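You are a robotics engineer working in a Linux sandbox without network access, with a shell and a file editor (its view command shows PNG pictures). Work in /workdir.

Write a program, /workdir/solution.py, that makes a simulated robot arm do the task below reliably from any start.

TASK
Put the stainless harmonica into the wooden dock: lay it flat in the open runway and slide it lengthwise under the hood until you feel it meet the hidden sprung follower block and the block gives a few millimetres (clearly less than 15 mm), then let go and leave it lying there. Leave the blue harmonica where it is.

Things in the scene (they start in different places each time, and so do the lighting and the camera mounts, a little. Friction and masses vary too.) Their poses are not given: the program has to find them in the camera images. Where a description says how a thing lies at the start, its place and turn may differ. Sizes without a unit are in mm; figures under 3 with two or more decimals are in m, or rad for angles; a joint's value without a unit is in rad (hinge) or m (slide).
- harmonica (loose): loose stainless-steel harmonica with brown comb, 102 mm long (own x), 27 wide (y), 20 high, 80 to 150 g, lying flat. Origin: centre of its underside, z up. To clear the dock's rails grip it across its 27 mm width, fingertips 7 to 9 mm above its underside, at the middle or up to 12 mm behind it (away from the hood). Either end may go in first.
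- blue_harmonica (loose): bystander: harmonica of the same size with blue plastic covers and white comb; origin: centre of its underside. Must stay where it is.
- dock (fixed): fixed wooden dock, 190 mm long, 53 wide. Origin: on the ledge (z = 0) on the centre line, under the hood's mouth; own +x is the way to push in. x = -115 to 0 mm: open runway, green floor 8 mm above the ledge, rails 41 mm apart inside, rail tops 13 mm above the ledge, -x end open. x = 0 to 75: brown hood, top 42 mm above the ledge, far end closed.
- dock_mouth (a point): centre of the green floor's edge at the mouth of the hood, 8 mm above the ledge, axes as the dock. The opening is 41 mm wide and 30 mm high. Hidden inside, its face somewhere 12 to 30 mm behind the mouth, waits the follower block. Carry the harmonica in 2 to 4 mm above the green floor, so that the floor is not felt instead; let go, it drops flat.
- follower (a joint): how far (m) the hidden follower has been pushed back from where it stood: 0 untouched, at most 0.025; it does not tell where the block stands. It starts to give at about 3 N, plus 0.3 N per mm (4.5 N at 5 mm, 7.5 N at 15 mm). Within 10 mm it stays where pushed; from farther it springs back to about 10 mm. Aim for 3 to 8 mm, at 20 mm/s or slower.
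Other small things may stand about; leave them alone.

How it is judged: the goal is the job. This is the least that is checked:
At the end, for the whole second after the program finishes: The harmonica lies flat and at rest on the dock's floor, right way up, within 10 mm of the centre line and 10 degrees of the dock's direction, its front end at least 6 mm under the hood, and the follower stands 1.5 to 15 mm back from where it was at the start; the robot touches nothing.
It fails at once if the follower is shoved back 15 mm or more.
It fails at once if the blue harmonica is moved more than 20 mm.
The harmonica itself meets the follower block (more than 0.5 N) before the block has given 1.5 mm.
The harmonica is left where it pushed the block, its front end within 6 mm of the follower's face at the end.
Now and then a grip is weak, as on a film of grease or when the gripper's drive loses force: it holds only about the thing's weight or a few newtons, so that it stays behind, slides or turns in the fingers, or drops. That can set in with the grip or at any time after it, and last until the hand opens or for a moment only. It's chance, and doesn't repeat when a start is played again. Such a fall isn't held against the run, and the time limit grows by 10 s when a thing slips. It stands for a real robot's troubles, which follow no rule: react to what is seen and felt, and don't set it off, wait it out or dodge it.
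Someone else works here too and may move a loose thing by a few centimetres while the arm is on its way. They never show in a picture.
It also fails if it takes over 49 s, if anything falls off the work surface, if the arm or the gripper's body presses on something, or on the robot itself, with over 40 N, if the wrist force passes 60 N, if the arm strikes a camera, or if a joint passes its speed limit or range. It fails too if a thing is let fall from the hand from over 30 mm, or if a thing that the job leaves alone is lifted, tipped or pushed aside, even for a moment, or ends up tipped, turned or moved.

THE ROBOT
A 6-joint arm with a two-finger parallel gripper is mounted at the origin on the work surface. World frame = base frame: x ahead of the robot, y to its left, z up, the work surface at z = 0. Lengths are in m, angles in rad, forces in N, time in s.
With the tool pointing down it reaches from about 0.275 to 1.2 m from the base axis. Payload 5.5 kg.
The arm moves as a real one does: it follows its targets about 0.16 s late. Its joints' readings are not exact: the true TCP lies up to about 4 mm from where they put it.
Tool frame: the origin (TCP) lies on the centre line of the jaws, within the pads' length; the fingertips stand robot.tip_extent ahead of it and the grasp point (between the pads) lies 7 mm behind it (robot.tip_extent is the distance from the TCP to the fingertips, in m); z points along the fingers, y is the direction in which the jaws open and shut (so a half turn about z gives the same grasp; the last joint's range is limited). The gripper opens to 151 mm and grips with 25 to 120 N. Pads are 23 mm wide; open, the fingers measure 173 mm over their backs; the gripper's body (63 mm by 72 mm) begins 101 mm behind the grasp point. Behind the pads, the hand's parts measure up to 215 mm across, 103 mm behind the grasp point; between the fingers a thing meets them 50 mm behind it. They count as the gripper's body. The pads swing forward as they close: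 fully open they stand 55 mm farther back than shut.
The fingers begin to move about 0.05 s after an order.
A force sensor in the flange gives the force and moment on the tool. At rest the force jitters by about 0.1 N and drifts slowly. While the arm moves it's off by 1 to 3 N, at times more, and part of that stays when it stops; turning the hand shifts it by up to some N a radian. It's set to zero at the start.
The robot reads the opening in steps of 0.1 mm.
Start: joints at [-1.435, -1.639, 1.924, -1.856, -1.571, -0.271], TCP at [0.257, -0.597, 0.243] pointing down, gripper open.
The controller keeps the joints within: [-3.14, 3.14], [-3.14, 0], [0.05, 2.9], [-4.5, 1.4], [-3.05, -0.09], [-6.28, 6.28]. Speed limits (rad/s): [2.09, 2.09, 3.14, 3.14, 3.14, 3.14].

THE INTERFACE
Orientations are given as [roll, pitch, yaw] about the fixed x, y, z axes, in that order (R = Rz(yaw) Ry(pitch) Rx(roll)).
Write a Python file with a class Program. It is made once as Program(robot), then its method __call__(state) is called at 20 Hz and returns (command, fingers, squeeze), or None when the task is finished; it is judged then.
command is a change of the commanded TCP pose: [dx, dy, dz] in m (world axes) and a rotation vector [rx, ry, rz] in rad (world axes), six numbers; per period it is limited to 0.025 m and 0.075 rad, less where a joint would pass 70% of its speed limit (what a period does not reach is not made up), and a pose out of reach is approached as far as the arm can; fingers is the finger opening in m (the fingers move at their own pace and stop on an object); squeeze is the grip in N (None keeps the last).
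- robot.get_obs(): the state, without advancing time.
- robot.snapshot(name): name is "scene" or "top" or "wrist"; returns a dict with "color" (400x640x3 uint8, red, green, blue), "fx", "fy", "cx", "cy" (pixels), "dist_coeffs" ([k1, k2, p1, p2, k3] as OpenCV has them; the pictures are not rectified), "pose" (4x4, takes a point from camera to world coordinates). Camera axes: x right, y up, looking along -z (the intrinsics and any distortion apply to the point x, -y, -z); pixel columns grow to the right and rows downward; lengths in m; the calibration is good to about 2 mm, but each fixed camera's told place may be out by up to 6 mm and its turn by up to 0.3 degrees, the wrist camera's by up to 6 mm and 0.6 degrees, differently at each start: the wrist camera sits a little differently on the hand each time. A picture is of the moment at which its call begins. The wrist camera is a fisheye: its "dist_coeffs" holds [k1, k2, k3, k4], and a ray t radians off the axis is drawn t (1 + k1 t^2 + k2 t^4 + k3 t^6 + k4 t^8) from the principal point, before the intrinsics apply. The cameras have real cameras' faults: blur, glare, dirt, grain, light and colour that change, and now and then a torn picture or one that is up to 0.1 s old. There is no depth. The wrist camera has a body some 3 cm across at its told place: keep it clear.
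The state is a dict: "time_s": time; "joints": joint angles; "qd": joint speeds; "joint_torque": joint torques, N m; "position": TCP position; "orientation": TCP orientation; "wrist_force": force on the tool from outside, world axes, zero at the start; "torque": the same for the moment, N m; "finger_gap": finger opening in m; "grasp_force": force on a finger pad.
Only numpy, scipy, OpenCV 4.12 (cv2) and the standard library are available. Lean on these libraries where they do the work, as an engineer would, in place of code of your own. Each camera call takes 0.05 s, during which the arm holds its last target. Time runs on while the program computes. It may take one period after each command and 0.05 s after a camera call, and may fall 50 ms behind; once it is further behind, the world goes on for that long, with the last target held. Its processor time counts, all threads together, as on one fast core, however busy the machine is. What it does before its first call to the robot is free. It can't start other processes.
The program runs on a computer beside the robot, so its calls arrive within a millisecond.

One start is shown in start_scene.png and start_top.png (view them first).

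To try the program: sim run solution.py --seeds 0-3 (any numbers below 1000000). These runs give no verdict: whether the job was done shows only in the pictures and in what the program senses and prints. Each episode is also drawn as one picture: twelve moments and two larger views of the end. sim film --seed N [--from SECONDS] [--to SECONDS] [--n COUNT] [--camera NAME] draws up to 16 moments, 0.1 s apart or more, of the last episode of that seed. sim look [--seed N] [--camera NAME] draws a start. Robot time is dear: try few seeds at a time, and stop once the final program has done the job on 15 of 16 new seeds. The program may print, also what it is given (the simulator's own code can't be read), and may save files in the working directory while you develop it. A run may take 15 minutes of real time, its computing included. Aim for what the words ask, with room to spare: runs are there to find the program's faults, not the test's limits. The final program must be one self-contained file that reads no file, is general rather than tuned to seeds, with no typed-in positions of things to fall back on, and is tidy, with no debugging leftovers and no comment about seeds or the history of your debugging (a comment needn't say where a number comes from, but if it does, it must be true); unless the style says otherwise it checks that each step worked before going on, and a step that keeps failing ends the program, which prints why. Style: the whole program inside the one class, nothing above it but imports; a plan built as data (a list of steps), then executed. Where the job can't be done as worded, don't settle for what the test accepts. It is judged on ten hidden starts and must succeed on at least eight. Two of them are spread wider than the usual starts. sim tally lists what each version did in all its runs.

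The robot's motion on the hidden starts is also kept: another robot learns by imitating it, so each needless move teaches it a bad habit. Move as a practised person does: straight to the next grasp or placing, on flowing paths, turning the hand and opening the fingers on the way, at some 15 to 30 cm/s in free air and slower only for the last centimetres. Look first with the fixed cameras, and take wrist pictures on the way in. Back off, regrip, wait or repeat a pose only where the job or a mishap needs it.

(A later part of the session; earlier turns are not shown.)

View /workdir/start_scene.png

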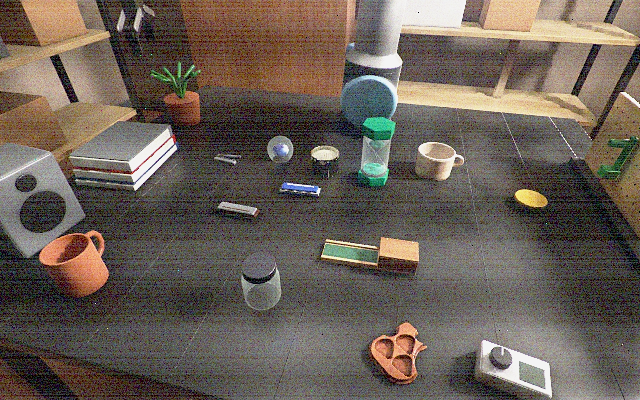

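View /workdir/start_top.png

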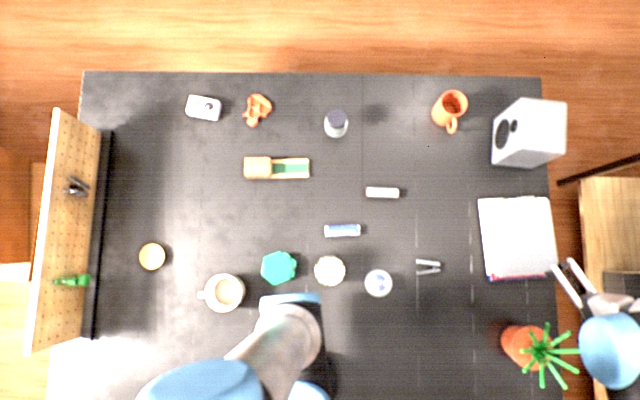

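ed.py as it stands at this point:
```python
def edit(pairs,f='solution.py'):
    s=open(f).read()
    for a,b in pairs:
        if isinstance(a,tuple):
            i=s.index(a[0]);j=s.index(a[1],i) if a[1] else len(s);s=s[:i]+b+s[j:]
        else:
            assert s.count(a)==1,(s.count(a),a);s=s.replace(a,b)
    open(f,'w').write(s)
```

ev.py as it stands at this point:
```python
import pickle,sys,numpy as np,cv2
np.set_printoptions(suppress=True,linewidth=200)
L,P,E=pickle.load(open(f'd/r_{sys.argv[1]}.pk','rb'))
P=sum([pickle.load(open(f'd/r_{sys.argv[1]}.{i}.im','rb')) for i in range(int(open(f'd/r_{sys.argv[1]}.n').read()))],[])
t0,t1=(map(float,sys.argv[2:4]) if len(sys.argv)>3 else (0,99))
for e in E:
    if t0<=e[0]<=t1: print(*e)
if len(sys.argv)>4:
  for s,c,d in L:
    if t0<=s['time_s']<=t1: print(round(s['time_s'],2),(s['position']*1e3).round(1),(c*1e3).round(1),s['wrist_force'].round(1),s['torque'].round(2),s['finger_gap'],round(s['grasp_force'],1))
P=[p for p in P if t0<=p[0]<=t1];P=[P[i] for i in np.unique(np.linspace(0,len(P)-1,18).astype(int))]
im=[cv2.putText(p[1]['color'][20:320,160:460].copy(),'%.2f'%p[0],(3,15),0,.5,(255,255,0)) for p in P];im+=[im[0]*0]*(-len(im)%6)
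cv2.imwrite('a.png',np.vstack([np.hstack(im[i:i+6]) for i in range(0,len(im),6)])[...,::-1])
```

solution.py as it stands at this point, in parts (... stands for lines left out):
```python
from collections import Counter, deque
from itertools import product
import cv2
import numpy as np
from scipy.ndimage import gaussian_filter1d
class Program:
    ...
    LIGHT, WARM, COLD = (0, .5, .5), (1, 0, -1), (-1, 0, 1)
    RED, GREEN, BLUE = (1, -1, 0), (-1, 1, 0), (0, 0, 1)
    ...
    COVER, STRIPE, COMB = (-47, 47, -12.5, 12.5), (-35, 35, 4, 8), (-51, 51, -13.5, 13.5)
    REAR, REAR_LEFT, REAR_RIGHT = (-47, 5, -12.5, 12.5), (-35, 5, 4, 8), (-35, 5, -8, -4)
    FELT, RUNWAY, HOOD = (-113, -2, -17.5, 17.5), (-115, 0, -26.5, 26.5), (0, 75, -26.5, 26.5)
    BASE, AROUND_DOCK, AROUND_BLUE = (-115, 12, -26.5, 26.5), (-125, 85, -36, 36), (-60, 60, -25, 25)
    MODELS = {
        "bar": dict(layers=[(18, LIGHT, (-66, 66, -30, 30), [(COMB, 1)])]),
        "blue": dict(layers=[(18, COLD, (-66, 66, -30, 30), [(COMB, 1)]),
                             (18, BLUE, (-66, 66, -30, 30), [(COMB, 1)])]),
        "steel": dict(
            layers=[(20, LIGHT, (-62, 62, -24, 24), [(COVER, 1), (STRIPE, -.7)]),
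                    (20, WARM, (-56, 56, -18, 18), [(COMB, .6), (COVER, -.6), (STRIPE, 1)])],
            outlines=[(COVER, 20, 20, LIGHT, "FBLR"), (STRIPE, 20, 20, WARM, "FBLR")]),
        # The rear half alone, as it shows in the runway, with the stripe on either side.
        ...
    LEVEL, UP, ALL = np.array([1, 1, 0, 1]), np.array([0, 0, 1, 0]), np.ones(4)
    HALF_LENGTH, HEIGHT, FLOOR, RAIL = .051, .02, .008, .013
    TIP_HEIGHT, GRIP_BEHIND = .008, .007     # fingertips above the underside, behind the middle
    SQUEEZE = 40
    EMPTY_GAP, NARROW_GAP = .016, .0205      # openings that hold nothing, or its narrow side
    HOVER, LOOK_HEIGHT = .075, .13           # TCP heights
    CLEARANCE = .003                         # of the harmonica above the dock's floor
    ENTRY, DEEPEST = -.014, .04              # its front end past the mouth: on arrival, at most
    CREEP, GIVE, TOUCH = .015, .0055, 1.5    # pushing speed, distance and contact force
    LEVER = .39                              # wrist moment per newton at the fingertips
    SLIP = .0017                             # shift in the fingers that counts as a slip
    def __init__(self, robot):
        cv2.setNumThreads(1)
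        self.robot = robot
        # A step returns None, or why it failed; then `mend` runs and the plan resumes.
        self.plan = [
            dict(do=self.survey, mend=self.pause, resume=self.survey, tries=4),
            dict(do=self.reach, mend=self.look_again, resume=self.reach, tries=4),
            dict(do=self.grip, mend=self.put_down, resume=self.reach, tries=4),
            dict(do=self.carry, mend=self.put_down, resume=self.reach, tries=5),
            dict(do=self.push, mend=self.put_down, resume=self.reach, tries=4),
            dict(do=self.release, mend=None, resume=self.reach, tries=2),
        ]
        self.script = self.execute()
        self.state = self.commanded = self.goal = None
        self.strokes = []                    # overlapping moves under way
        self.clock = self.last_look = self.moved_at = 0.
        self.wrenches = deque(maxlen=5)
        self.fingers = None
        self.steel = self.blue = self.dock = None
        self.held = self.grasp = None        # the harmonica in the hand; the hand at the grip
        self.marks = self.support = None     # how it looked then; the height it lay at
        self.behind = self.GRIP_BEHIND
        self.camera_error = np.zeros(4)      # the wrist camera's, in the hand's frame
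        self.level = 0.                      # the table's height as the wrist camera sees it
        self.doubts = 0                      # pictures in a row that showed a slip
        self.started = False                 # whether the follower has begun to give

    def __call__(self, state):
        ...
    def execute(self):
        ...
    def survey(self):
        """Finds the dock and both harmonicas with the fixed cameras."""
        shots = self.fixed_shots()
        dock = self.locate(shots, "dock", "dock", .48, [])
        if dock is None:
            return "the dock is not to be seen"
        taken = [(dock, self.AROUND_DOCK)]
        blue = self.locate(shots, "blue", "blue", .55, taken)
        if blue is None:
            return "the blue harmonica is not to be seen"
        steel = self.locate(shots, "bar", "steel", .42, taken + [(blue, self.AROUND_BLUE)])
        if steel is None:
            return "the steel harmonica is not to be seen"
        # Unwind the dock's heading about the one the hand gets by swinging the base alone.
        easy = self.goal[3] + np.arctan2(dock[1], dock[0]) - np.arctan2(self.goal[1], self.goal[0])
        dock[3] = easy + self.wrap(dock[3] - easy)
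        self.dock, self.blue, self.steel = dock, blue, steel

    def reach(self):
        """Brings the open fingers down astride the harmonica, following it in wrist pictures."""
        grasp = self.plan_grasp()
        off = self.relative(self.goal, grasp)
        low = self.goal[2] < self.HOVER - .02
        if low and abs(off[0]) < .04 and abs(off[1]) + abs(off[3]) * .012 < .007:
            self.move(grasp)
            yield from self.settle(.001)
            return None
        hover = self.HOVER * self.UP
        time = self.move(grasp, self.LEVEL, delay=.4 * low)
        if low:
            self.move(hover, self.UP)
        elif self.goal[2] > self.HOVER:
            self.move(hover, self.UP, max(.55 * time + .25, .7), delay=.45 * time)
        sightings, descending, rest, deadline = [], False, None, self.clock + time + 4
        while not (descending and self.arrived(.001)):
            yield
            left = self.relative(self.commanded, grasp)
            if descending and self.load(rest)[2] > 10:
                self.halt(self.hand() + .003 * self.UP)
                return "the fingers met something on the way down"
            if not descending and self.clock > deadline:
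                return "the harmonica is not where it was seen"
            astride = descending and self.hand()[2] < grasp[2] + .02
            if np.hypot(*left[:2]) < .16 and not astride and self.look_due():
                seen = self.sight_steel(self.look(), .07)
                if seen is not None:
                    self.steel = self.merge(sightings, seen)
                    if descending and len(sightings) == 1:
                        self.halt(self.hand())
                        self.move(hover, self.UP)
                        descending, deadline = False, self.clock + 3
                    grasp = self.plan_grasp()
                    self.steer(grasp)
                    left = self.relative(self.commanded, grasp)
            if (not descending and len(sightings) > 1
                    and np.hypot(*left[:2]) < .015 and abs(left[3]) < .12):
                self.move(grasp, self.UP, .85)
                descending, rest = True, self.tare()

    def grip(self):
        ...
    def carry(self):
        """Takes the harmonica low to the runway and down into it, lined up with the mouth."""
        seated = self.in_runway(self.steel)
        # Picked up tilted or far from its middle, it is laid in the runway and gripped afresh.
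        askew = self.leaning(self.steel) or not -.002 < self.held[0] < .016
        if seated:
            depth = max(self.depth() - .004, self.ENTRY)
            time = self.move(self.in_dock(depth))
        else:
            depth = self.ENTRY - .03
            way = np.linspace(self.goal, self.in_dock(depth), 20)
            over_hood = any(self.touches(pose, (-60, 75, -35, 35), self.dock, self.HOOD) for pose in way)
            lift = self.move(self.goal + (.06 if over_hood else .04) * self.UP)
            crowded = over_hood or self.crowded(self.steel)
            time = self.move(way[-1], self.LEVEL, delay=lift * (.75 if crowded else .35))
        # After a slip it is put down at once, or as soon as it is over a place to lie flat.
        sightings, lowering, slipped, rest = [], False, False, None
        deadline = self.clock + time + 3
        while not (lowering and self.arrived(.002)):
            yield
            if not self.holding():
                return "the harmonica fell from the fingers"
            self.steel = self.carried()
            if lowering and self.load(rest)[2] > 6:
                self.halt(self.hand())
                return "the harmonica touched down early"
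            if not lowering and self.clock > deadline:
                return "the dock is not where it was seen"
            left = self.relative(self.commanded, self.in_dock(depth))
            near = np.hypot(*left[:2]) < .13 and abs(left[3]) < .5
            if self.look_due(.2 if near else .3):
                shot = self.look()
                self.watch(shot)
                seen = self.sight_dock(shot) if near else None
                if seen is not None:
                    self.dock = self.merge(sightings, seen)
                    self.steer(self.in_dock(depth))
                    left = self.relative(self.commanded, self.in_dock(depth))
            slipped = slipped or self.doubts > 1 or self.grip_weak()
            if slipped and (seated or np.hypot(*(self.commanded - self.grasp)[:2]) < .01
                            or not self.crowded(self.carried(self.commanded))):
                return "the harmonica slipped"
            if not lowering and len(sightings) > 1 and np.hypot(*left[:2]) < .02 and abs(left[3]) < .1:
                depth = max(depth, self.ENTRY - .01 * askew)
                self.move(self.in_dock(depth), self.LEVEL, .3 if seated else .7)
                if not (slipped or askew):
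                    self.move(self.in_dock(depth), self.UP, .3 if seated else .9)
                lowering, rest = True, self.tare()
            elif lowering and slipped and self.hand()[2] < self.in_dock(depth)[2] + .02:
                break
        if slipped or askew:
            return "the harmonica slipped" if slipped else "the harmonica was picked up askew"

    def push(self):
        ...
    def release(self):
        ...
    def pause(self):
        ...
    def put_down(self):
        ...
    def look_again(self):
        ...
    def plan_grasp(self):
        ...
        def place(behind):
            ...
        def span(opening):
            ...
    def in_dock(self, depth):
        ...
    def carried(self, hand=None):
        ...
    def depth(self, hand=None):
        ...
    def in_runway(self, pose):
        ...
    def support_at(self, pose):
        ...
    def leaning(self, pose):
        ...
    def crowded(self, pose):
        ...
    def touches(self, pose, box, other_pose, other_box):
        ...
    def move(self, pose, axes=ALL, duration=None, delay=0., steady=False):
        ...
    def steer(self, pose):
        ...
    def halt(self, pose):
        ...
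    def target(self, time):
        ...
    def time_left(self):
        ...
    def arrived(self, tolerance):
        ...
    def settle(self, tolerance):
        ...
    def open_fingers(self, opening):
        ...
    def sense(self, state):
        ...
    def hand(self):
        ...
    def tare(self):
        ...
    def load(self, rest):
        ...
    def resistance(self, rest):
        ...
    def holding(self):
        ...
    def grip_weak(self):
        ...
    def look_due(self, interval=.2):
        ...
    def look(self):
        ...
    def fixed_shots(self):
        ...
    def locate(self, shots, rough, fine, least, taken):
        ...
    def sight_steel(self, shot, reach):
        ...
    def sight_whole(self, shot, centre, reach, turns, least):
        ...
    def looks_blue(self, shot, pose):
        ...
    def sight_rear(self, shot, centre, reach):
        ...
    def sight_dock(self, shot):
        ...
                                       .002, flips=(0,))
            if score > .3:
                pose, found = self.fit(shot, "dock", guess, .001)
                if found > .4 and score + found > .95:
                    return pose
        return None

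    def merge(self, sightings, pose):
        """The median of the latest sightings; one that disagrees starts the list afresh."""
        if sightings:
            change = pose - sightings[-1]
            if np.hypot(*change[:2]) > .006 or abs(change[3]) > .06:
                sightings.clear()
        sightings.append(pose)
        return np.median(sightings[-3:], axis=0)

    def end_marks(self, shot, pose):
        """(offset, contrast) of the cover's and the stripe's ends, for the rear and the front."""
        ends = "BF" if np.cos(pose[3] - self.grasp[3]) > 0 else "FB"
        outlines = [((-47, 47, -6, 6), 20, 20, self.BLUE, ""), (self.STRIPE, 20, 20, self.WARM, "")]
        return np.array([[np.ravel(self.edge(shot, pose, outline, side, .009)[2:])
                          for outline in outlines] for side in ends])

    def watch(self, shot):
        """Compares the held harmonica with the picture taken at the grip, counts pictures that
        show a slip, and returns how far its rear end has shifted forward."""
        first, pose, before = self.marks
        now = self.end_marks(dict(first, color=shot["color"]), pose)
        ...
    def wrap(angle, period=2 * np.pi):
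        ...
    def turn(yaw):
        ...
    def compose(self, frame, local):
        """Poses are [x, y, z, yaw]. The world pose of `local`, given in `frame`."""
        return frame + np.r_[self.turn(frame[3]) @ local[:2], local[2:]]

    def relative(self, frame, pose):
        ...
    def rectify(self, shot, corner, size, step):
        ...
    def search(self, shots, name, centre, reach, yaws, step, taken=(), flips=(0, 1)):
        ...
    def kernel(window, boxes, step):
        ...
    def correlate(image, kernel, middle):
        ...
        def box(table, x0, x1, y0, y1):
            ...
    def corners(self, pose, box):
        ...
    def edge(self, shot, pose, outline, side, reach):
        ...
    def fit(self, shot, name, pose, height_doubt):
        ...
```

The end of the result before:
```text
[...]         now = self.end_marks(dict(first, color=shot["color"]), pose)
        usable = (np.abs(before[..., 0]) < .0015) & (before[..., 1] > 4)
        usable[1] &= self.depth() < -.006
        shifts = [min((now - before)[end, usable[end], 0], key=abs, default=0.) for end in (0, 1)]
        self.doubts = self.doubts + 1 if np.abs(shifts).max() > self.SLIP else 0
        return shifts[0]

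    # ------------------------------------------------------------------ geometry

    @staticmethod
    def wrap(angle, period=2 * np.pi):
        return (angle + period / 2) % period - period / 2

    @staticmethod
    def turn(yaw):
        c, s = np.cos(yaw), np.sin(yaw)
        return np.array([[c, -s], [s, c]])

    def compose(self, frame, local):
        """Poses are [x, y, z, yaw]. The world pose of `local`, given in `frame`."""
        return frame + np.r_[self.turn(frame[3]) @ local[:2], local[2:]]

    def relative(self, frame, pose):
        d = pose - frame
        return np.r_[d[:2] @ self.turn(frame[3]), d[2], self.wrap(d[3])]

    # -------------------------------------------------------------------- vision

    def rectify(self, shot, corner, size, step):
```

```bash
cd /workdir; python3 - <<'E'
from ed import edit
edit([
("        self.dock, self.blue, self.steel = dock, blue, steel\n","        self.dock, self.blue, self.steel = dock, blue, steel\n        yield\n"),
(("    def merge(","    def end_marks("),'''    def merge(self, sightings, pose):
        """Adds a sighting. The median of the last three outvotes a torn or stale picture."""
        if sightings:
            pose[3] = sightings[-1][3] + self.wrap(pose[3] - sightings[-1][3], np.pi)
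        sightings.append(pose)
        return np.median(sightings[-3:], axis=0)

    @staticmethod
    def agree(poses):
        """Whether there are two poses at least, and the last two are alike."""
        if len(poses) < 2:
            return False
        change = poses[-1] - poses[-2]
        return np.hypot(*change[:2]) < .006 and abs(change[3]) < .06

'''),
(("            if np.hypot(*left[:2]) < .16 and not astride","                self.move(grasp, self.UP, .85)"),'''            urgent = descending and not self.agree(sightings)
            if np.hypot(*left[:2]) < .16 and not astride and (urgent or self.look_due()):
                seen = self.sight_steel(self.look(), .07)
                if seen is not None:
                    before, self.steel = self.steel, self.merge(sightings, seen)
                    if descending and not self.agree([before, self.steel]):   # it has been moved
                        self.halt(self.hand())
                        self.move(hover, self.UP)
                        descending, deadline = False, self.clock + 3
                    grasp = self.plan_grasp()
                    self.steer(grasp)
                    left = self.relative(self.commanded, grasp)
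            if (not descending and self.agree(sightings)
                    and np.hypot(*left[:2]) < .015 and abs(left[3]) < .12):
'''),
("            if not lowering and len(sightings) > 1 and np.hypot(*left[:2]) < .02 and abs(left[3]) < .1:","            if (not lowering and self.agree(sightings)\n                    and np.hypot(*left[:2]) < .02 and abs(left[3]) < .1):"),
('''        """Poses are [x, y, z, yaw]. The world pose of `local`, given in `frame`."""''','''        """The world pose of `local`, which is given in `frame`."""'''),
("        sightings, descending, rest, deadline = [], False, None, self.clock + time + 4\n","        sightings, descending, rest, deadline = [], False, None, self.clock + time + 2\n"),
])
E
mk(){ (echo "SCEN=$1"; cat solution.py tail_dev.py tail_slip.py) > dev.py; }
mk "{'076901':('s.started',.0273,None,1),'0304e0':('s.depth()>-.04',.034,.25,0),'c9590c':('s.depth()>-.02',.0274,None,1),'c9acb0':('s.depth()>-.2',.0273,.3,1)}"; sim run dev.py --seeds 100-103 | grep -v -e printed
```

```text
seed 100: ran (17.87 s, 0.07 s of it while the program computed)
  peaks (forces smoothed over 0.04 s; joint_speed as a share of its limit): {'wrist_N': 12.09, 'joint_speed': 0.39}
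    log 076901
    10.7 s, push: the harmonica slipped before the follower had given enough
    inject s.started 0.0273 None 12.68
    13.2 s, push: the harmonica slipped before the follower had given enough
    Follower met 34 mm in and pushed 2.6 mm, at 4.8 N.
    The harmonica lies in the dock.
    held [  6.7   1.5 -19.3  -0.9] t 16.575
seed 101: ran (13.52 s, 0.07 s of it while the program computed)
  peaks (forces smoothed over 0.04 s; joint_speed as a share of its limit): {'wrist_N': 12.17, 'joint_speed': 0.36}
    log 0304e0
    inject s.depth()>-.04 0.034 0.25 7.02
    7.2 s, carry: the harmonica slipped
    Follower met 17 mm in and pushed 5.1 mm, at 4.7 N.
    The harmonica lies in the dock.
    held [  7.2   1.  -16.7  -0.1] t 12.2167
seed 102: ran (17.82 s, 0.07 s of it while the program computed)
  peaks (forces smoothed over 0.04 s; joint_speed as a share of its limit): {'wrist_N': 12.53, 'joint_speed': 0.26}; upsets: ['harmonica was moved 26 mm at 1.8 s']
    log c9590c
    inject s.depth()>-.02 0.0274 None 6.87
    7.7 s, push: the harmonica slipped
    11.9 s, push: the harmonica slipped before the follower had given enough
    13.1 s, carry: the harmonica slipped
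    Follower met 25 mm in and pushed 5.1 mm, at 4.7 N.
    The harmonica lies in the dock.
    held [  6.5   2.1 -24.5   0.1] t 16.5167
seed 103: ran (16.75 s, 0.05 s of it while the program computed)
  peaks (forces smoothed over 0.04 s; joint_speed as a share of its limit): {'wrist_N': 12.16, 'joint_speed': 0.3}; upsets: ['harmonica was moved 18 mm at 2.4 s']
    log c9acb0
    inject s.depth()>-.2 0.0273 0.3 5.7
    6.1 s, carry: the harmonica slipped
    Follower met 29 mm in and pushed 5.0 mm, at 4.7 N.
    The harmonica lies in the dock.
    held [  7.6  -1.5 -18.7  -0. ] t 15.45
seed 100 drawn, picture: /workdir/pics/film_75_100.png
seed 101 drawn, picture: /workdir/pics/film_75_101.png
seed 102 drawn, picture: /workdir/pics/film_75_102.png
seed 103 drawn, picture: /workdir/pics/film_75_103.png
4 run
```

```bash
cd /workdir; python3 ev.py 076901 9.3 16.2 x | cut -c1-135 | awk '/watch|rear/ {print;next} /fit/{next} ($1<10.8||$1>12.3&&$1<13.3||$1>15.0)&&NR%2==0'; echo; python3 ev.py c9590c 10.3 13.2 x | cut -c1-135 | awk '/watch|rear/ {print;next} /fit/{next} NR%2==0'
```

```text
9.57 watch [ 2.   0.2  4.  -7.8] [30. 15.  0.  1.] 0 depth 23
9.88 watch [ 2.   0.2  0.  -8.5] [30. 15.  0.  0.] 0 depth 27
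10.07 watch [ 1.5  0.   0.8 -7.8] [21. 15.  1.  0.] 0 depth 30
10.47 watch [-2.5 -4.2  1.2 -8.2] [32. 15.  1.  1.] 1 depth 34
10.57 watch [-2.5 -4.5  1.5 -7.5] [36. 15.  1.  1.] 2 depth 34
10.68 watch [-2.5 -4.5 -0.5 -8. ] [37. 15.  1.  1.] 3 depth 34
10.97 fit rear, stripe right [568.5  71.3   8.7  74.7] 0.88 score 0.62 hand [570.  68.  30.  75.]
11.72 fit rear, stripe right [568.9  71.    8.7  73.7] 0.76 score 0.47 hand [569.  64.  28.  75.]
11.93 watch [ 0.  -0.2 -0.2 -0.8] [25. 15.  0.  0.] 0 depth 30
12.12 watch [ 0.   0.  -0.8 -0.3] [24. 15.  0.  1.] 0 depth 27
12.43 watch [ 0.   0.  -1.  -1.3] [25. 15.  0. -0.] 0 depth 29
12.62 watch [ 0.  -0.2 -0.8 -0.8] [25. 15.  0.  0.] 0 depth 32
12.97 watch [-2.3 -1.8  0.  -0.3] [28. 14.  1.  0.] 1 depth 36
13.07 watch [-2.8 -2.  -1.2 -1.3] [30. 15.  1. -0.] 2 depth 36
13.18 watch [-2.5 -2.  -0.8  9.8] [31. 15.  1.  0.] 3 depth 36
13.47 fit rear, stripe right [568.7  73.8   8.7  74.6] 0.88 score 0.6 hand [570.  70.  31.  75.]
14.22 fit rear, stripe right [569.1  73.5   8.7  73.9] 0.76 score 0.47 hand [569.  67.  28.  75.]
14.43 watch [ 0.   0.   3.2 -6.8] [25. 15.  0.  0.] 0 depth 32
14.62 watch [ 0.  -0.2  3.8 -9.8] [23. 15.  1.  0.] 0 depth 30
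14.93 watch [  0.    0.    2.8 -10.5] [25. 15.  1. -0.] 0 depth 31
15.18 watch [ 0.   0.   4.  -9.8] [25. 15.  1.  0.] 0 depth 34
15.53 watch [-0.2  0.   3.2 -9. ] [26. 15.  1.  0.] 0 depth 37
9.38 [565.4  53.2  30.4] [ 566.4   56.2   30.5 1307.1] [ 0.6  4.3 -1.3] [0.03 0.02 0.04] 0.025125 31.2
9.47 [565.9  54.7  30.4] [ 566.8   57.6   30.5 1307.1] [ 0.6  4.7 -0.9] [0.06 0.01 0.03] 0.025125 31.2
9.62 [566.5  56.8  30.4] [ 567.4   59.8   30.5 1307.1] [ 0.1  4.4 -0.7] [0.03 0.02 0.02] 0.025125 31.2
9.72 [566.9  58.3  30.4] [ 567.8   61.2   30.5 1307.1] [ 0.5  4.5 -0.7] [0.05 0.   0.03] 0.025125 31.2
9.82 [567.3  59.8  30.4] [ 568.5   63.4   30.5 1307.1] [ 0.1  4.4 -0.6] [ 0.07 -0.    0.02] 0.025125 31.2
9.97 [567.9  61.8  30.4] [ 568.9   64.8   30.5 1307.1] [-0.7  4.6 -0.7] [ 0.03 -0.    0.01] 0.025125 31.2
10.12 [568.5  63.8  30.4] [ 569.5   67.    30.5 1307.1] [-0.9  1.5 -0.6] [-0.81  0.36  0.02] 0.025125 30.8
10.22 [568.9  65.3  30.4] [ 569.7   67.7   30.5 1307.1] [-1.3  2.8 -0.4] [-0.8   0.3   0.01] 0.025125 30.4
10.32 [569.4  66.7  30.4] [ 569.7   67.7   30.5 1307.1] [-0.6  3.2  0.1] [-0.79  0.28  0.01] 0.025125 30.0
10.43 [569.5  67.3  30.4] [ 569.7   67.7   30.5 1307.1] [-0.9  2.5  0.3] [-0.8   0.27  0.02] 0.025125 29.8
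10.62 [569.6  67.5  30.4] [ 569.7   67.7   30.5 1307.1] [-0.8  2.5  0.4] [-0.78  0.3   0.04] 0.025125 29.7
10.78 [569.6  67.6  30.4] [ 569.7   67.7   30.5 1307.1] [-0.7  2.4  0.4] [-0.79  0.27  0.02] 0.025125 29.7
12.38 [567.5  62.2  30.8] [ 568.6   65.6   31.  1308.3] [ 0.2  4.6 -0.6] [ 0.05 -0.01  0.01] 0.024375 40.4
12.53 [568.   64.1  30.9] [ 569.    67.1   31.  1308.3] [ 0.5  4.7 -1. ] [0.04 0.03 0.02] 0.024375 40.4
12.68 [568.6  66.   30.8] [ 569.6   69.2   31.  1308.3] [-1.2  1.9 -0.2] [-1.22  0.53  0.01] 0.024375 40.5
12.78 [569.   67.5  30.8] [ 569.9   70.    31.  1308.3] [ 0.2  4.  -0.5] [ 0.02 -0.01  0.03] 0.027125 41.0
12.88 [569.6  69.1  30.9] [ 569.9   70.    31.  1308.3] [ 0.3  4.8 -0.1] [0.03 0.11 0.04] 0.02725 41.0
13.03 [569.8  69.9  30.9] [ 569.9   70.    31.  1308.3] [-0.1  4.9  0.3] [0.   0.11 0.04] 0.02725 41.0
13.22 [569.8  70.   30.9] [ 569.9   70.    31.  1308.3] [-0.4  4.5  0.5] [0.   0.1  0.03] 0.02725 41.0
15.07 [568.9  67.   30.9] [ 569.8   70.    31.  1308.1] [-0.3  4.7 -0.9] [-0.08  0.04  0.03] 0.024375 40.4
15.22 [569.4  68.8  30.8] [ 570.    70.7   31.  1308.1] [-1.5 -0.4 -0.5] [-1.5   0.65  0.02] 0.024375 40.5
15.32 [569.6  69.8  30.8] [ 570.    70.7   31.  1308.1] [-1.6  0.3 -0.3] [-1.59  0.7   0.03] 0.024375 40.5
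15.43 [569.8  70.2  30.8] [ 570.    70.7   31.  1308.1] [-1.6  0.8 -0.1] [-1.62  0.7   0.03] 0.024375 40.5
15.57 [569.8  70.3  30.9] [ 570.    70.7   31.  1308.1] [-1.8 -0.  -0.1] [-1.65  0.76  0.04] 0.024375 40.5
15.68 [570.   70.7  30.9] [ 570.    70.7   31.  1308.1] [0.7 4.6 0.7] [ 0.06 -0.02  0.03] 0.03875 0.0
15.78 [570.1  70.7  31. ] [ 570.    70.7   34.8 1308.1] [0.6 4.5 0.6] [ 0.05 -0.02  0.03] 0.044 0.0
15.88 [569.9  70.7  32. ] [ 570.    70.7   44.6 1308.1] [ 1.1  5.  -0.2] [ 0.06 -0.02  0.04] 0.044 0.0
15.97 [569.8  70.8  37. ] [ 570.    70.7   57.6 1308.1] [ 0.4  4.1 -1.5] [0.06 0.   0.02] 0.044 0.0
16.07 [569.9  70.7  46.4] [ 570.    70.7   71.3 1308.1] [ 0.   4.5 -0.8] [ 0.08 -0.    0.04] 0.044 0.0
16.18 [570.1  70.7  58.7] [ 570.    70.7   87.3 1308.1] [ 0.9  5.5 -0.5] [ 0.06 -0.    0.01] 0.044 0.0

10.42 watch [ 0.2 -0.2  2.2  3.5] [34.  9.  1. 21.] 0 depth 14
10.72 watch [ 0.2 -0.8  3.2  6.5] [34.  8.  1. 17.] 0 depth 18
11.02 watch [ 0.2  0.   1.  -2.8] [33.  9.  0.  5.] 0 depth 23
11.27 watch [ 0.  -0.8  1.2 -3.5] [32.  8.  1.  5.] 0 depth 26
11.67 watch [-4.2 -5.   2.8 -0.2] [26.  8.  1.  6.] 1 depth 31
11.77 watch [-4.  -4.8  3.8 -1.8] [26.  8.  1.  5.] 2 depth 31
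11.87 watch [-4.2 -4.2  3.2 -0.5] [26.  8.  2.  6.] 3 depth 31
12.17 fit rear, stripe left [498.6 181.7   3.5  83.5] 1.0 score 0.6 hand [500. 179.  31.  83.]
12.92 fit rear, stripe left [499.6 180.9   3.5  83. ] 0.94 score 0.47 hand [500. 175.  28.  83.]
13.12 watch [ 0.  -0.2  0.  -0.5] [30.  8.  1.  6.] 0 depth 22
10.32 [498.1 160.7  30.9] [ 498.5  163.7   30.9 1457.1] [ 0.3 -0.7 -1. ] [ 0.02  0.01 -0.01] 0.025 32.4
10.47 [498.4 162.9  30.9] [ 498.8  165.9   30.9 1457.1] [ 0.7 -0.  -0.8] [ 0.   -0.02  0.  ] 0.025 32.4
10.57 [498.5 164.3  30.8] [ 499.   167.4   30.9 1457.1] [ 0.9 -0.5 -0.6] [ 0.02  0.01 -0.02] 0.025 32.4
10.67 [498.7 165.9  30.8] [ 499.2  169.7   30.9 1457.1] [ 0.2 -0.4 -0.9] [ 0.01  0.   -0.01] 0.025 32.4
10.82 [498.9 168.   30.9] [ 499.4  171.1   30.9 1457.1] [ 1.2 -0.5 -1.3] [-0.02 -0.01  0.  ] 0.025 32.4
10.92 [499.1 169.6  30.9] [ 499.6  172.6   30.9 1457.1] [ 0.9 -0.8 -0.5] [0.03 0.   0.02] 0.025 32.4
11.07 [499.4 171.8  30.8] [ 499.8  174.9   30.9 1457.1] [ 1.1 -0.4 -0.3] [-0.01  0.   -0.  ] 0.025 32.4
11.17 [499.5 173.3  30.8] [ 500.   176.4   30.9 1457.1] [ 1.2 -0.7  0. ] [ 0.04  0.   -0.01] 0.025 32.4
11.32 [499.8 175.3  30.9] [ 500.2  178.6   30.9 1457.1] [ 0.8 -3.4  0.3] [-0.87  0.12 -0.04] 0.025 32.0
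11.42 [500.  176.8  30.9] [ 500.3  179.5   30.9 1457.1] [ 0.3 -3.1 -0.3] [-0.85  0.11 -0.03] 0.025 31.5
11.52 [500.1 178.3  30.9] [ 500.3  179.5   30.9 1457.1] [ 0.8 -2.4 -0.8] [-0.8   0.11 -0.04] 0.025 31.0
11.62 [500.2 179.   30.9] [ 500.3  179.5   30.9 1457.1] [ 0.4 -2.  -0.8] [-0.8   0.09 -0.01] 0.025 30.8
11.82 [500.3 179.3  30.9] [ 500.3  179.5   30.9 1457.1] [ 0.5 -2.6 -0.7] [-0.79  0.12 -0.02] 0.025 30.7
11.97 [500.2 179.3  30.9] [ 500.3  179.5   30.9 1457.1] [ 0.3 -2.5 -0.4] [-0.83  0.11 -0.01] 0.025 30.7
12.07 [500.3 179.4  30.9] [ 500.3  179.5   30.9 1457.1] [ 0.5 -0.2 -0.2] [ 0.   -0.01  0.  ] 0.03925 0.0
12.22 [500.3 179.5  30.9] [ 500.2  178.2   30.  1457. ] [ 0.2 -0.7 -0.3] [ 0.02 -0.01 -0.01] 0.048 0.0
12.32 [500.3 179.1  30.7] [ 500.   175.8   28.4 1456.7] [ 0.3 -0.3 -0.2] [ 0.07 -0.01  0.  ] 0.048 0.0
12.42 [500.2 177.7  29.7] [ 499.8  174.5   27.5 1456.5] [ 0.6 -0.4 -0.4] [ 0.03 -0.01 -0.  ] 0.048 0.0
12.52 [500.  175.9  28.4] [ 499.8  174.5   27.5 1456.5] [ 0.3 -0.3 -0.4] [-0.02 -0.    0.02] 0.048 0.0
12.62 [499.8 174.9  27.8] [ 499.8  174.5   27.5 1456.5] [ 0.1  0.4 -0.2] [-0.   -0.01  0.01] 0.048 0.0
12.72 [499.8 174.6  27.6] [ 499.8  174.5   27.5 1456.5] [0.6 0.2 0.4] [ 0.03  0.   -0.01] 0.03375 0.0
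12.82 [500.4 174.6  28. ] [ 499.8  174.5   27.5 1456.5] [-0.2  0.1  6. ] [0.04 0.26 0.  ] 0.024375 41.2
12.97 [500.3 174.6  27.9] [ 499.6  173.5   28.4 1456. ] [0.6 0.6 4.1] [ 0.22 -0.29 -0.03] 0.024375 41.2
13.07 [499.9 174.2  27.9] [ 499.5  172.6   29.2 1455.5] [ 0.3  0.8 -1.2] [ 0.12  0.02 -0.01] 0.026625 6.9
```

```bash
cd /workdir; python3 - <<'E'
from ed import edit
edit([("self.carry, mend=self.put_down, resume=self.reach, tries=5","self.carry, mend=self.put_down, resume=self.reach, tries=6"),("self.push, mend=self.put_down, resume=self.reach, tries=4","self.push, mend=self.put_down, resume=self.reach, tries=6")])
E
sim run solution.py --seeds 2000-2007 | grep -v -e printed -e drawn; sim run solution.py --seeds 2008-2015 | grep -v -e printed -e drawn; sim tally | tail -3; ls pics | grep _20
```

```text
seed 2000: ran (13.52 s, 0.07 s of it while the program computed)
  peaks (forces smoothed over 0.04 s; joint_speed as a share of its limit): {'wrist_N': 12.65, 'joint_speed': 0.35}; upsets: ['harmonica was moved 18 mm at 2.0 s']
    Follower met 23 mm in and pushed 3.8 mm, at 4.7 N.
    The harmonica lies in the dock.
seed 2001: ran (11.84 s, 0.09 s of it while the program computed)
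  peaks (forces smoothed over 0.04 s; joint_speed as a share of its limit): {'wrist_N': 14.5, 'joint_speed': 0.32}
    Follower met 19 mm in and pushed 5.0 mm, at 4.7 N.
    The harmonica lies in the dock.
seed 2002: ran (12.79 s, 0.09 s of it while the program computed)
  peaks (forces smoothed over 0.04 s; joint_speed as a share of its limit): {'wrist_N': 11.97, 'joint_speed': 0.36}
    Follower met 24 mm in and pushed 5.1 mm, at 4.6 N.
    The harmonica lies in the dock.
seed 2003: ran (13.16 s, 0.06 s of it while the program computed)
  peaks (forces smoothed over 0.04 s; joint_speed as a share of its limit): {'wrist_N': 13.13, 'joint_speed': 0.3}
    3.9 s, carry: the harmonica slipped
    Follower met 30 mm in and pushed 5.0 mm, at 4.7 N.
    The harmonica lies in the dock.
seed 2004: ran (12.1 s)
  peaks (forces smoothed over 0.04 s; joint_speed as a share of its limit): {'wrist_N': 13.48, 'joint_speed': 0.39}; upsets: ['harmonica was moved 35 mm at 2.0 s']
    Follower met 22 mm in and pushed 4.8 mm, at 4.8 N.
    The harmonica lies in the dock.
seed 2005: ran (15.0 s, 0.05 s of it while the program computed)
  peaks (forces smoothed over 0.04 s; joint_speed as a share of its limit): {'wrist_N': 16.71, 'joint_speed': 0.32}; upsets: ['harmonica was moved 27 mm at 2.4 s']
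    6.1 s, carry: the harmonica slipped
    Follower met 12 mm in and pushed 5.0 mm, at 4.6 N.
    The harmonica lies in the dock.
seed 2006: ran (13.85 s, 0.05 s of it while the program computed)
  peaks (forces smoothed over 0.04 s; joint_speed as a share of its limit): {'wrist_N': 11.97, 'joint_speed': 0.35}; upsets: ['harmonica was moved 24 mm at 2.3 s']
    9.2 s, push: the harmonica slipped
    Follower met 17 mm in and pushed 5.0 mm, at 4.7 N.
    The harmonica lies in the dock.
seed 2007: ran (12.2 s, 0.05 s of it while the program computed)
  peaks (forces smoothed over 0.04 s; joint_speed as a share of its limit): {'wrist_N': 11.19, 'joint_speed': 0.36}; upsets: ['harmonica was moved 34 mm at 1.7 s']
    Follower met 16 mm in and pushed 5.0 mm, at 4.7 N.
    The harmonica lies in the dock.
8 run
seed 2008: ran (11.36 s, 0.06 s of it while the program computed)
  peaks (forces smoothed over 0.04 s; joint_speed as a share of its limit): {'wrist_N': 13.18, 'joint_speed': 0.35}
    Follower met 17 mm in and pushed 5.0 mm, at 4.6 N.
    The harmonica lies in the dock.
seed 2009: ran (12.77 s, 0.07 s of it while the program computed)
  peaks (forces smoothed over 0.04 s; joint_speed as a share of its limit): {'wrist_N': 12.74, 'joint_speed': 0.37}; upsets: ['harmonica was moved 31 mm at 2.2 s']
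    Follower met 17 mm in and pushed 5.1 mm, at 4.5 N.
    The harmonica lies in the dock.
seed 2010: ran (13.0 s, 0.05 s of it while the program computed)
  peaks (forces smoothed over 0.04 s; joint_speed as a share of its limit): {'wrist_N': 11.39, 'joint_speed': 0.38}
    Follower met 27 mm in and pushed 5.0 mm, at 4.6 N.
    The harmonica lies in the dock.
seed 2011: ran (11.77 s, 0.07 s of it while the program computed)
  peaks (forces smoothed over 0.04 s; joint_speed as a share of its limit): {'wrist_N': 11.42, 'joint_speed': 0.26}; upsets: ['harmonica was moved 30 mm at 2.1 s']
    Follower met 22 mm in and pushed 5.0 mm, at 4.7 N.
    The harmonica lies in the dock.
seed 2012: ran (12.65 s, 0.05 s of it while the program computed)
  peaks (forces smoothed over 0.04 s; joint_speed as a share of its limit): {'wrist_N': 11.54, 'joint_speed': 0.37}
    Follower met 25 mm in and pushed 5.1 mm, at 4.7 N.
    The harmonica lies in the dock.
seed 2013: ran (13.25 s)
  peaks (forces smoothed over 0.04 s; joint_speed as a share of its limit): {'wrist_N': 12.79, 'joint_speed': 0.32}; upsets: ['harmonica was moved 24 mm at 1.7 s']
    Follower met 26 mm in and pushed 5.0 mm, at 4.8 N.
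    The harmonica lies in the dock.
seed 2014: ran (12.06 s, 0.06 s of it while the program computed)
  peaks (forces smoothed over 0.04 s; joint_speed as a share of its limit): {'wrist_N': 10.62, 'joint_speed': 0.3}; upsets: ['harmonica was moved 28 mm at 2.2 s']
    Follower met 27 mm in and pushed 5.0 mm, at 4.6 N.
    The harmonica lies in the dock.
seed 2015: ran (11.65 s, 0.05 s of it while the program computed)
  peaks (forces smoothed over 0.04 s; joint_speed as a share of its limit): {'wrist_N': 13.09, 'joint_speed': 0.27}; upsets: ['harmonica was moved 31 mm at 2.3 s']
    Follower met 16 mm in and pushed 4.0 mm, at 4.8 N.
    The harmonica lies in the dock.
8 run
version 10, dev.py: 4 runs, on seeds 100-103; peak wrist force 0 N, highest fall 0 mm, largest shift of a thing to be left alone 0 mm
version 11, dev.py: 4 runs, on seeds 100-103; peak wrist force 12 N, highest fall 26 mm, largest shift of a thing to be left alone 0 mm
version 12, solution.py as it stands: 16 runs, on seeds 2000-2015; peak wrist force 17 N, highest fall 1 mm, largest shift of a thing to be left alone 0 mm
film_83_2000.png
film_83_2001.png
film_83_2002.png
film_83_2003.png
film_83_2004.png
film_83_2005.png
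film_83_2006.png
film_83_2007.png
film_91_2008.png
film_91_2009.png
film_91_2010.png
film_91_2011.png
film_91_2012.png
film_91_2013.png
film_91_2014.png
film_91_2015.png
```

```bash
cd /workdir; python3 - <<'E'
import cv2,glob,numpy as np
im=[cv2.resize(cv2.imread(f)[790:980,220:380],None,fx=2.6,fy=2.2,interpolation=cv2.INTER_CUBIC) for f in sorted(glob.glob('pics/film_*_20??.png'))]
cv2.imwrite('a.png',np.vstack([np.hstack(im[i:i+4]) for i in range(0,16,4)]))
E
mkdir -p dev_files; mv *.py d log m_*.png b.png dev_files/; mv dev_files/solution.py .; grep -n -i -e seed -e debug -e pickle -e 'open(' solution.py; head -8 solution.py; sim tally | tail -1
```

View /workdir/a.png

```text
from collections import Counter, deque
from itertools import product

import cv2
import numpy as np
from scipy.ndimage import gaussian_filter1d


version 12, solution.py as it stands: 16 runs, on seeds 2000-2015; peak wrist force 17 N, highest fall 1 mm, largest shift of a thing to be left alone 0 mm
```

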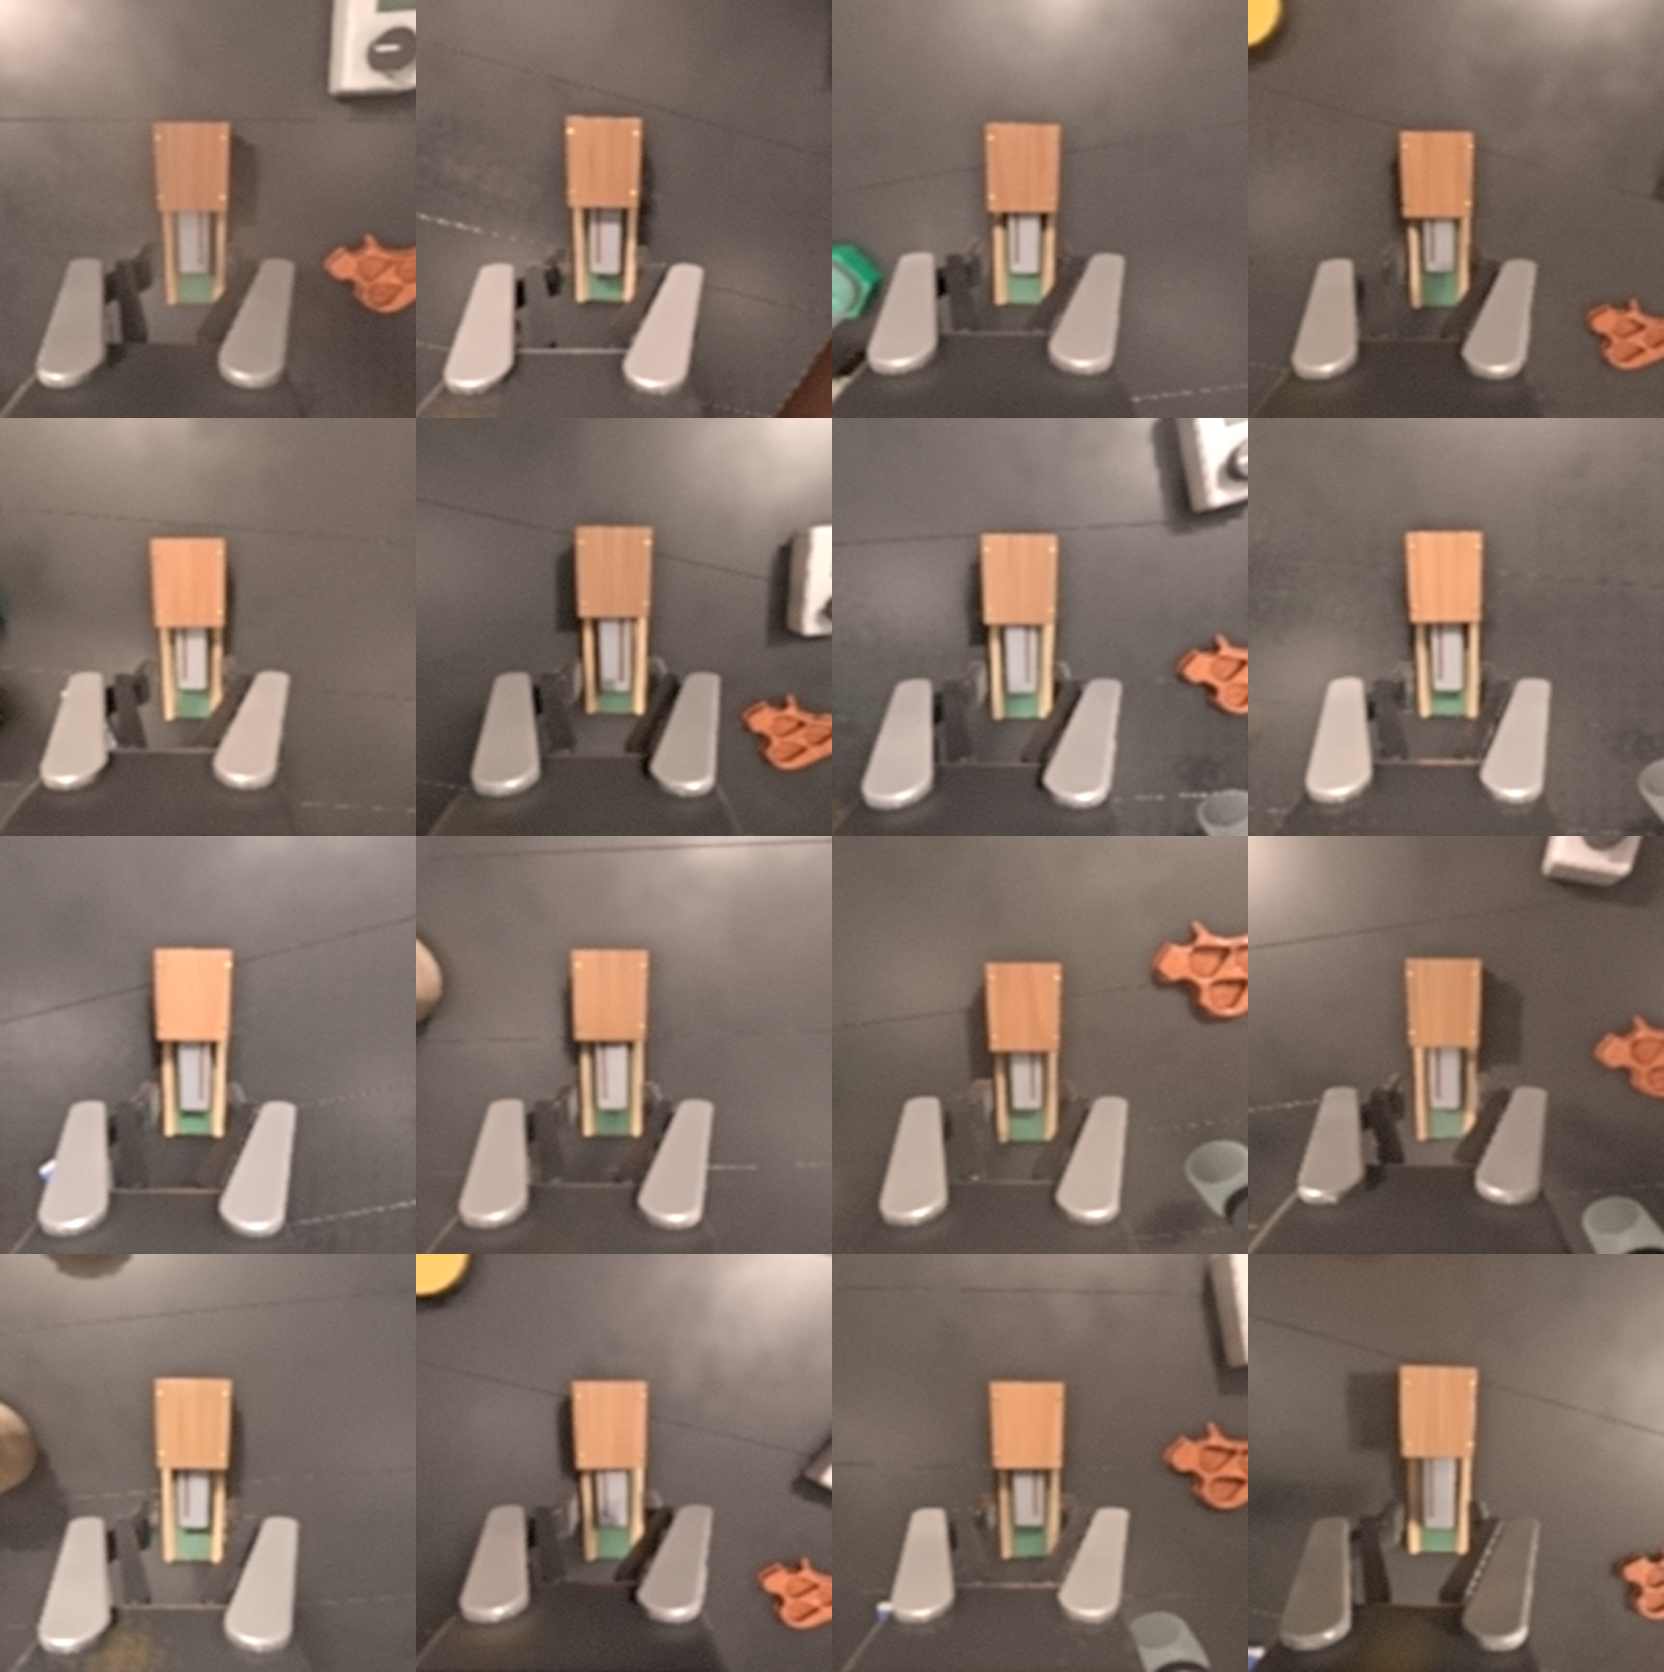

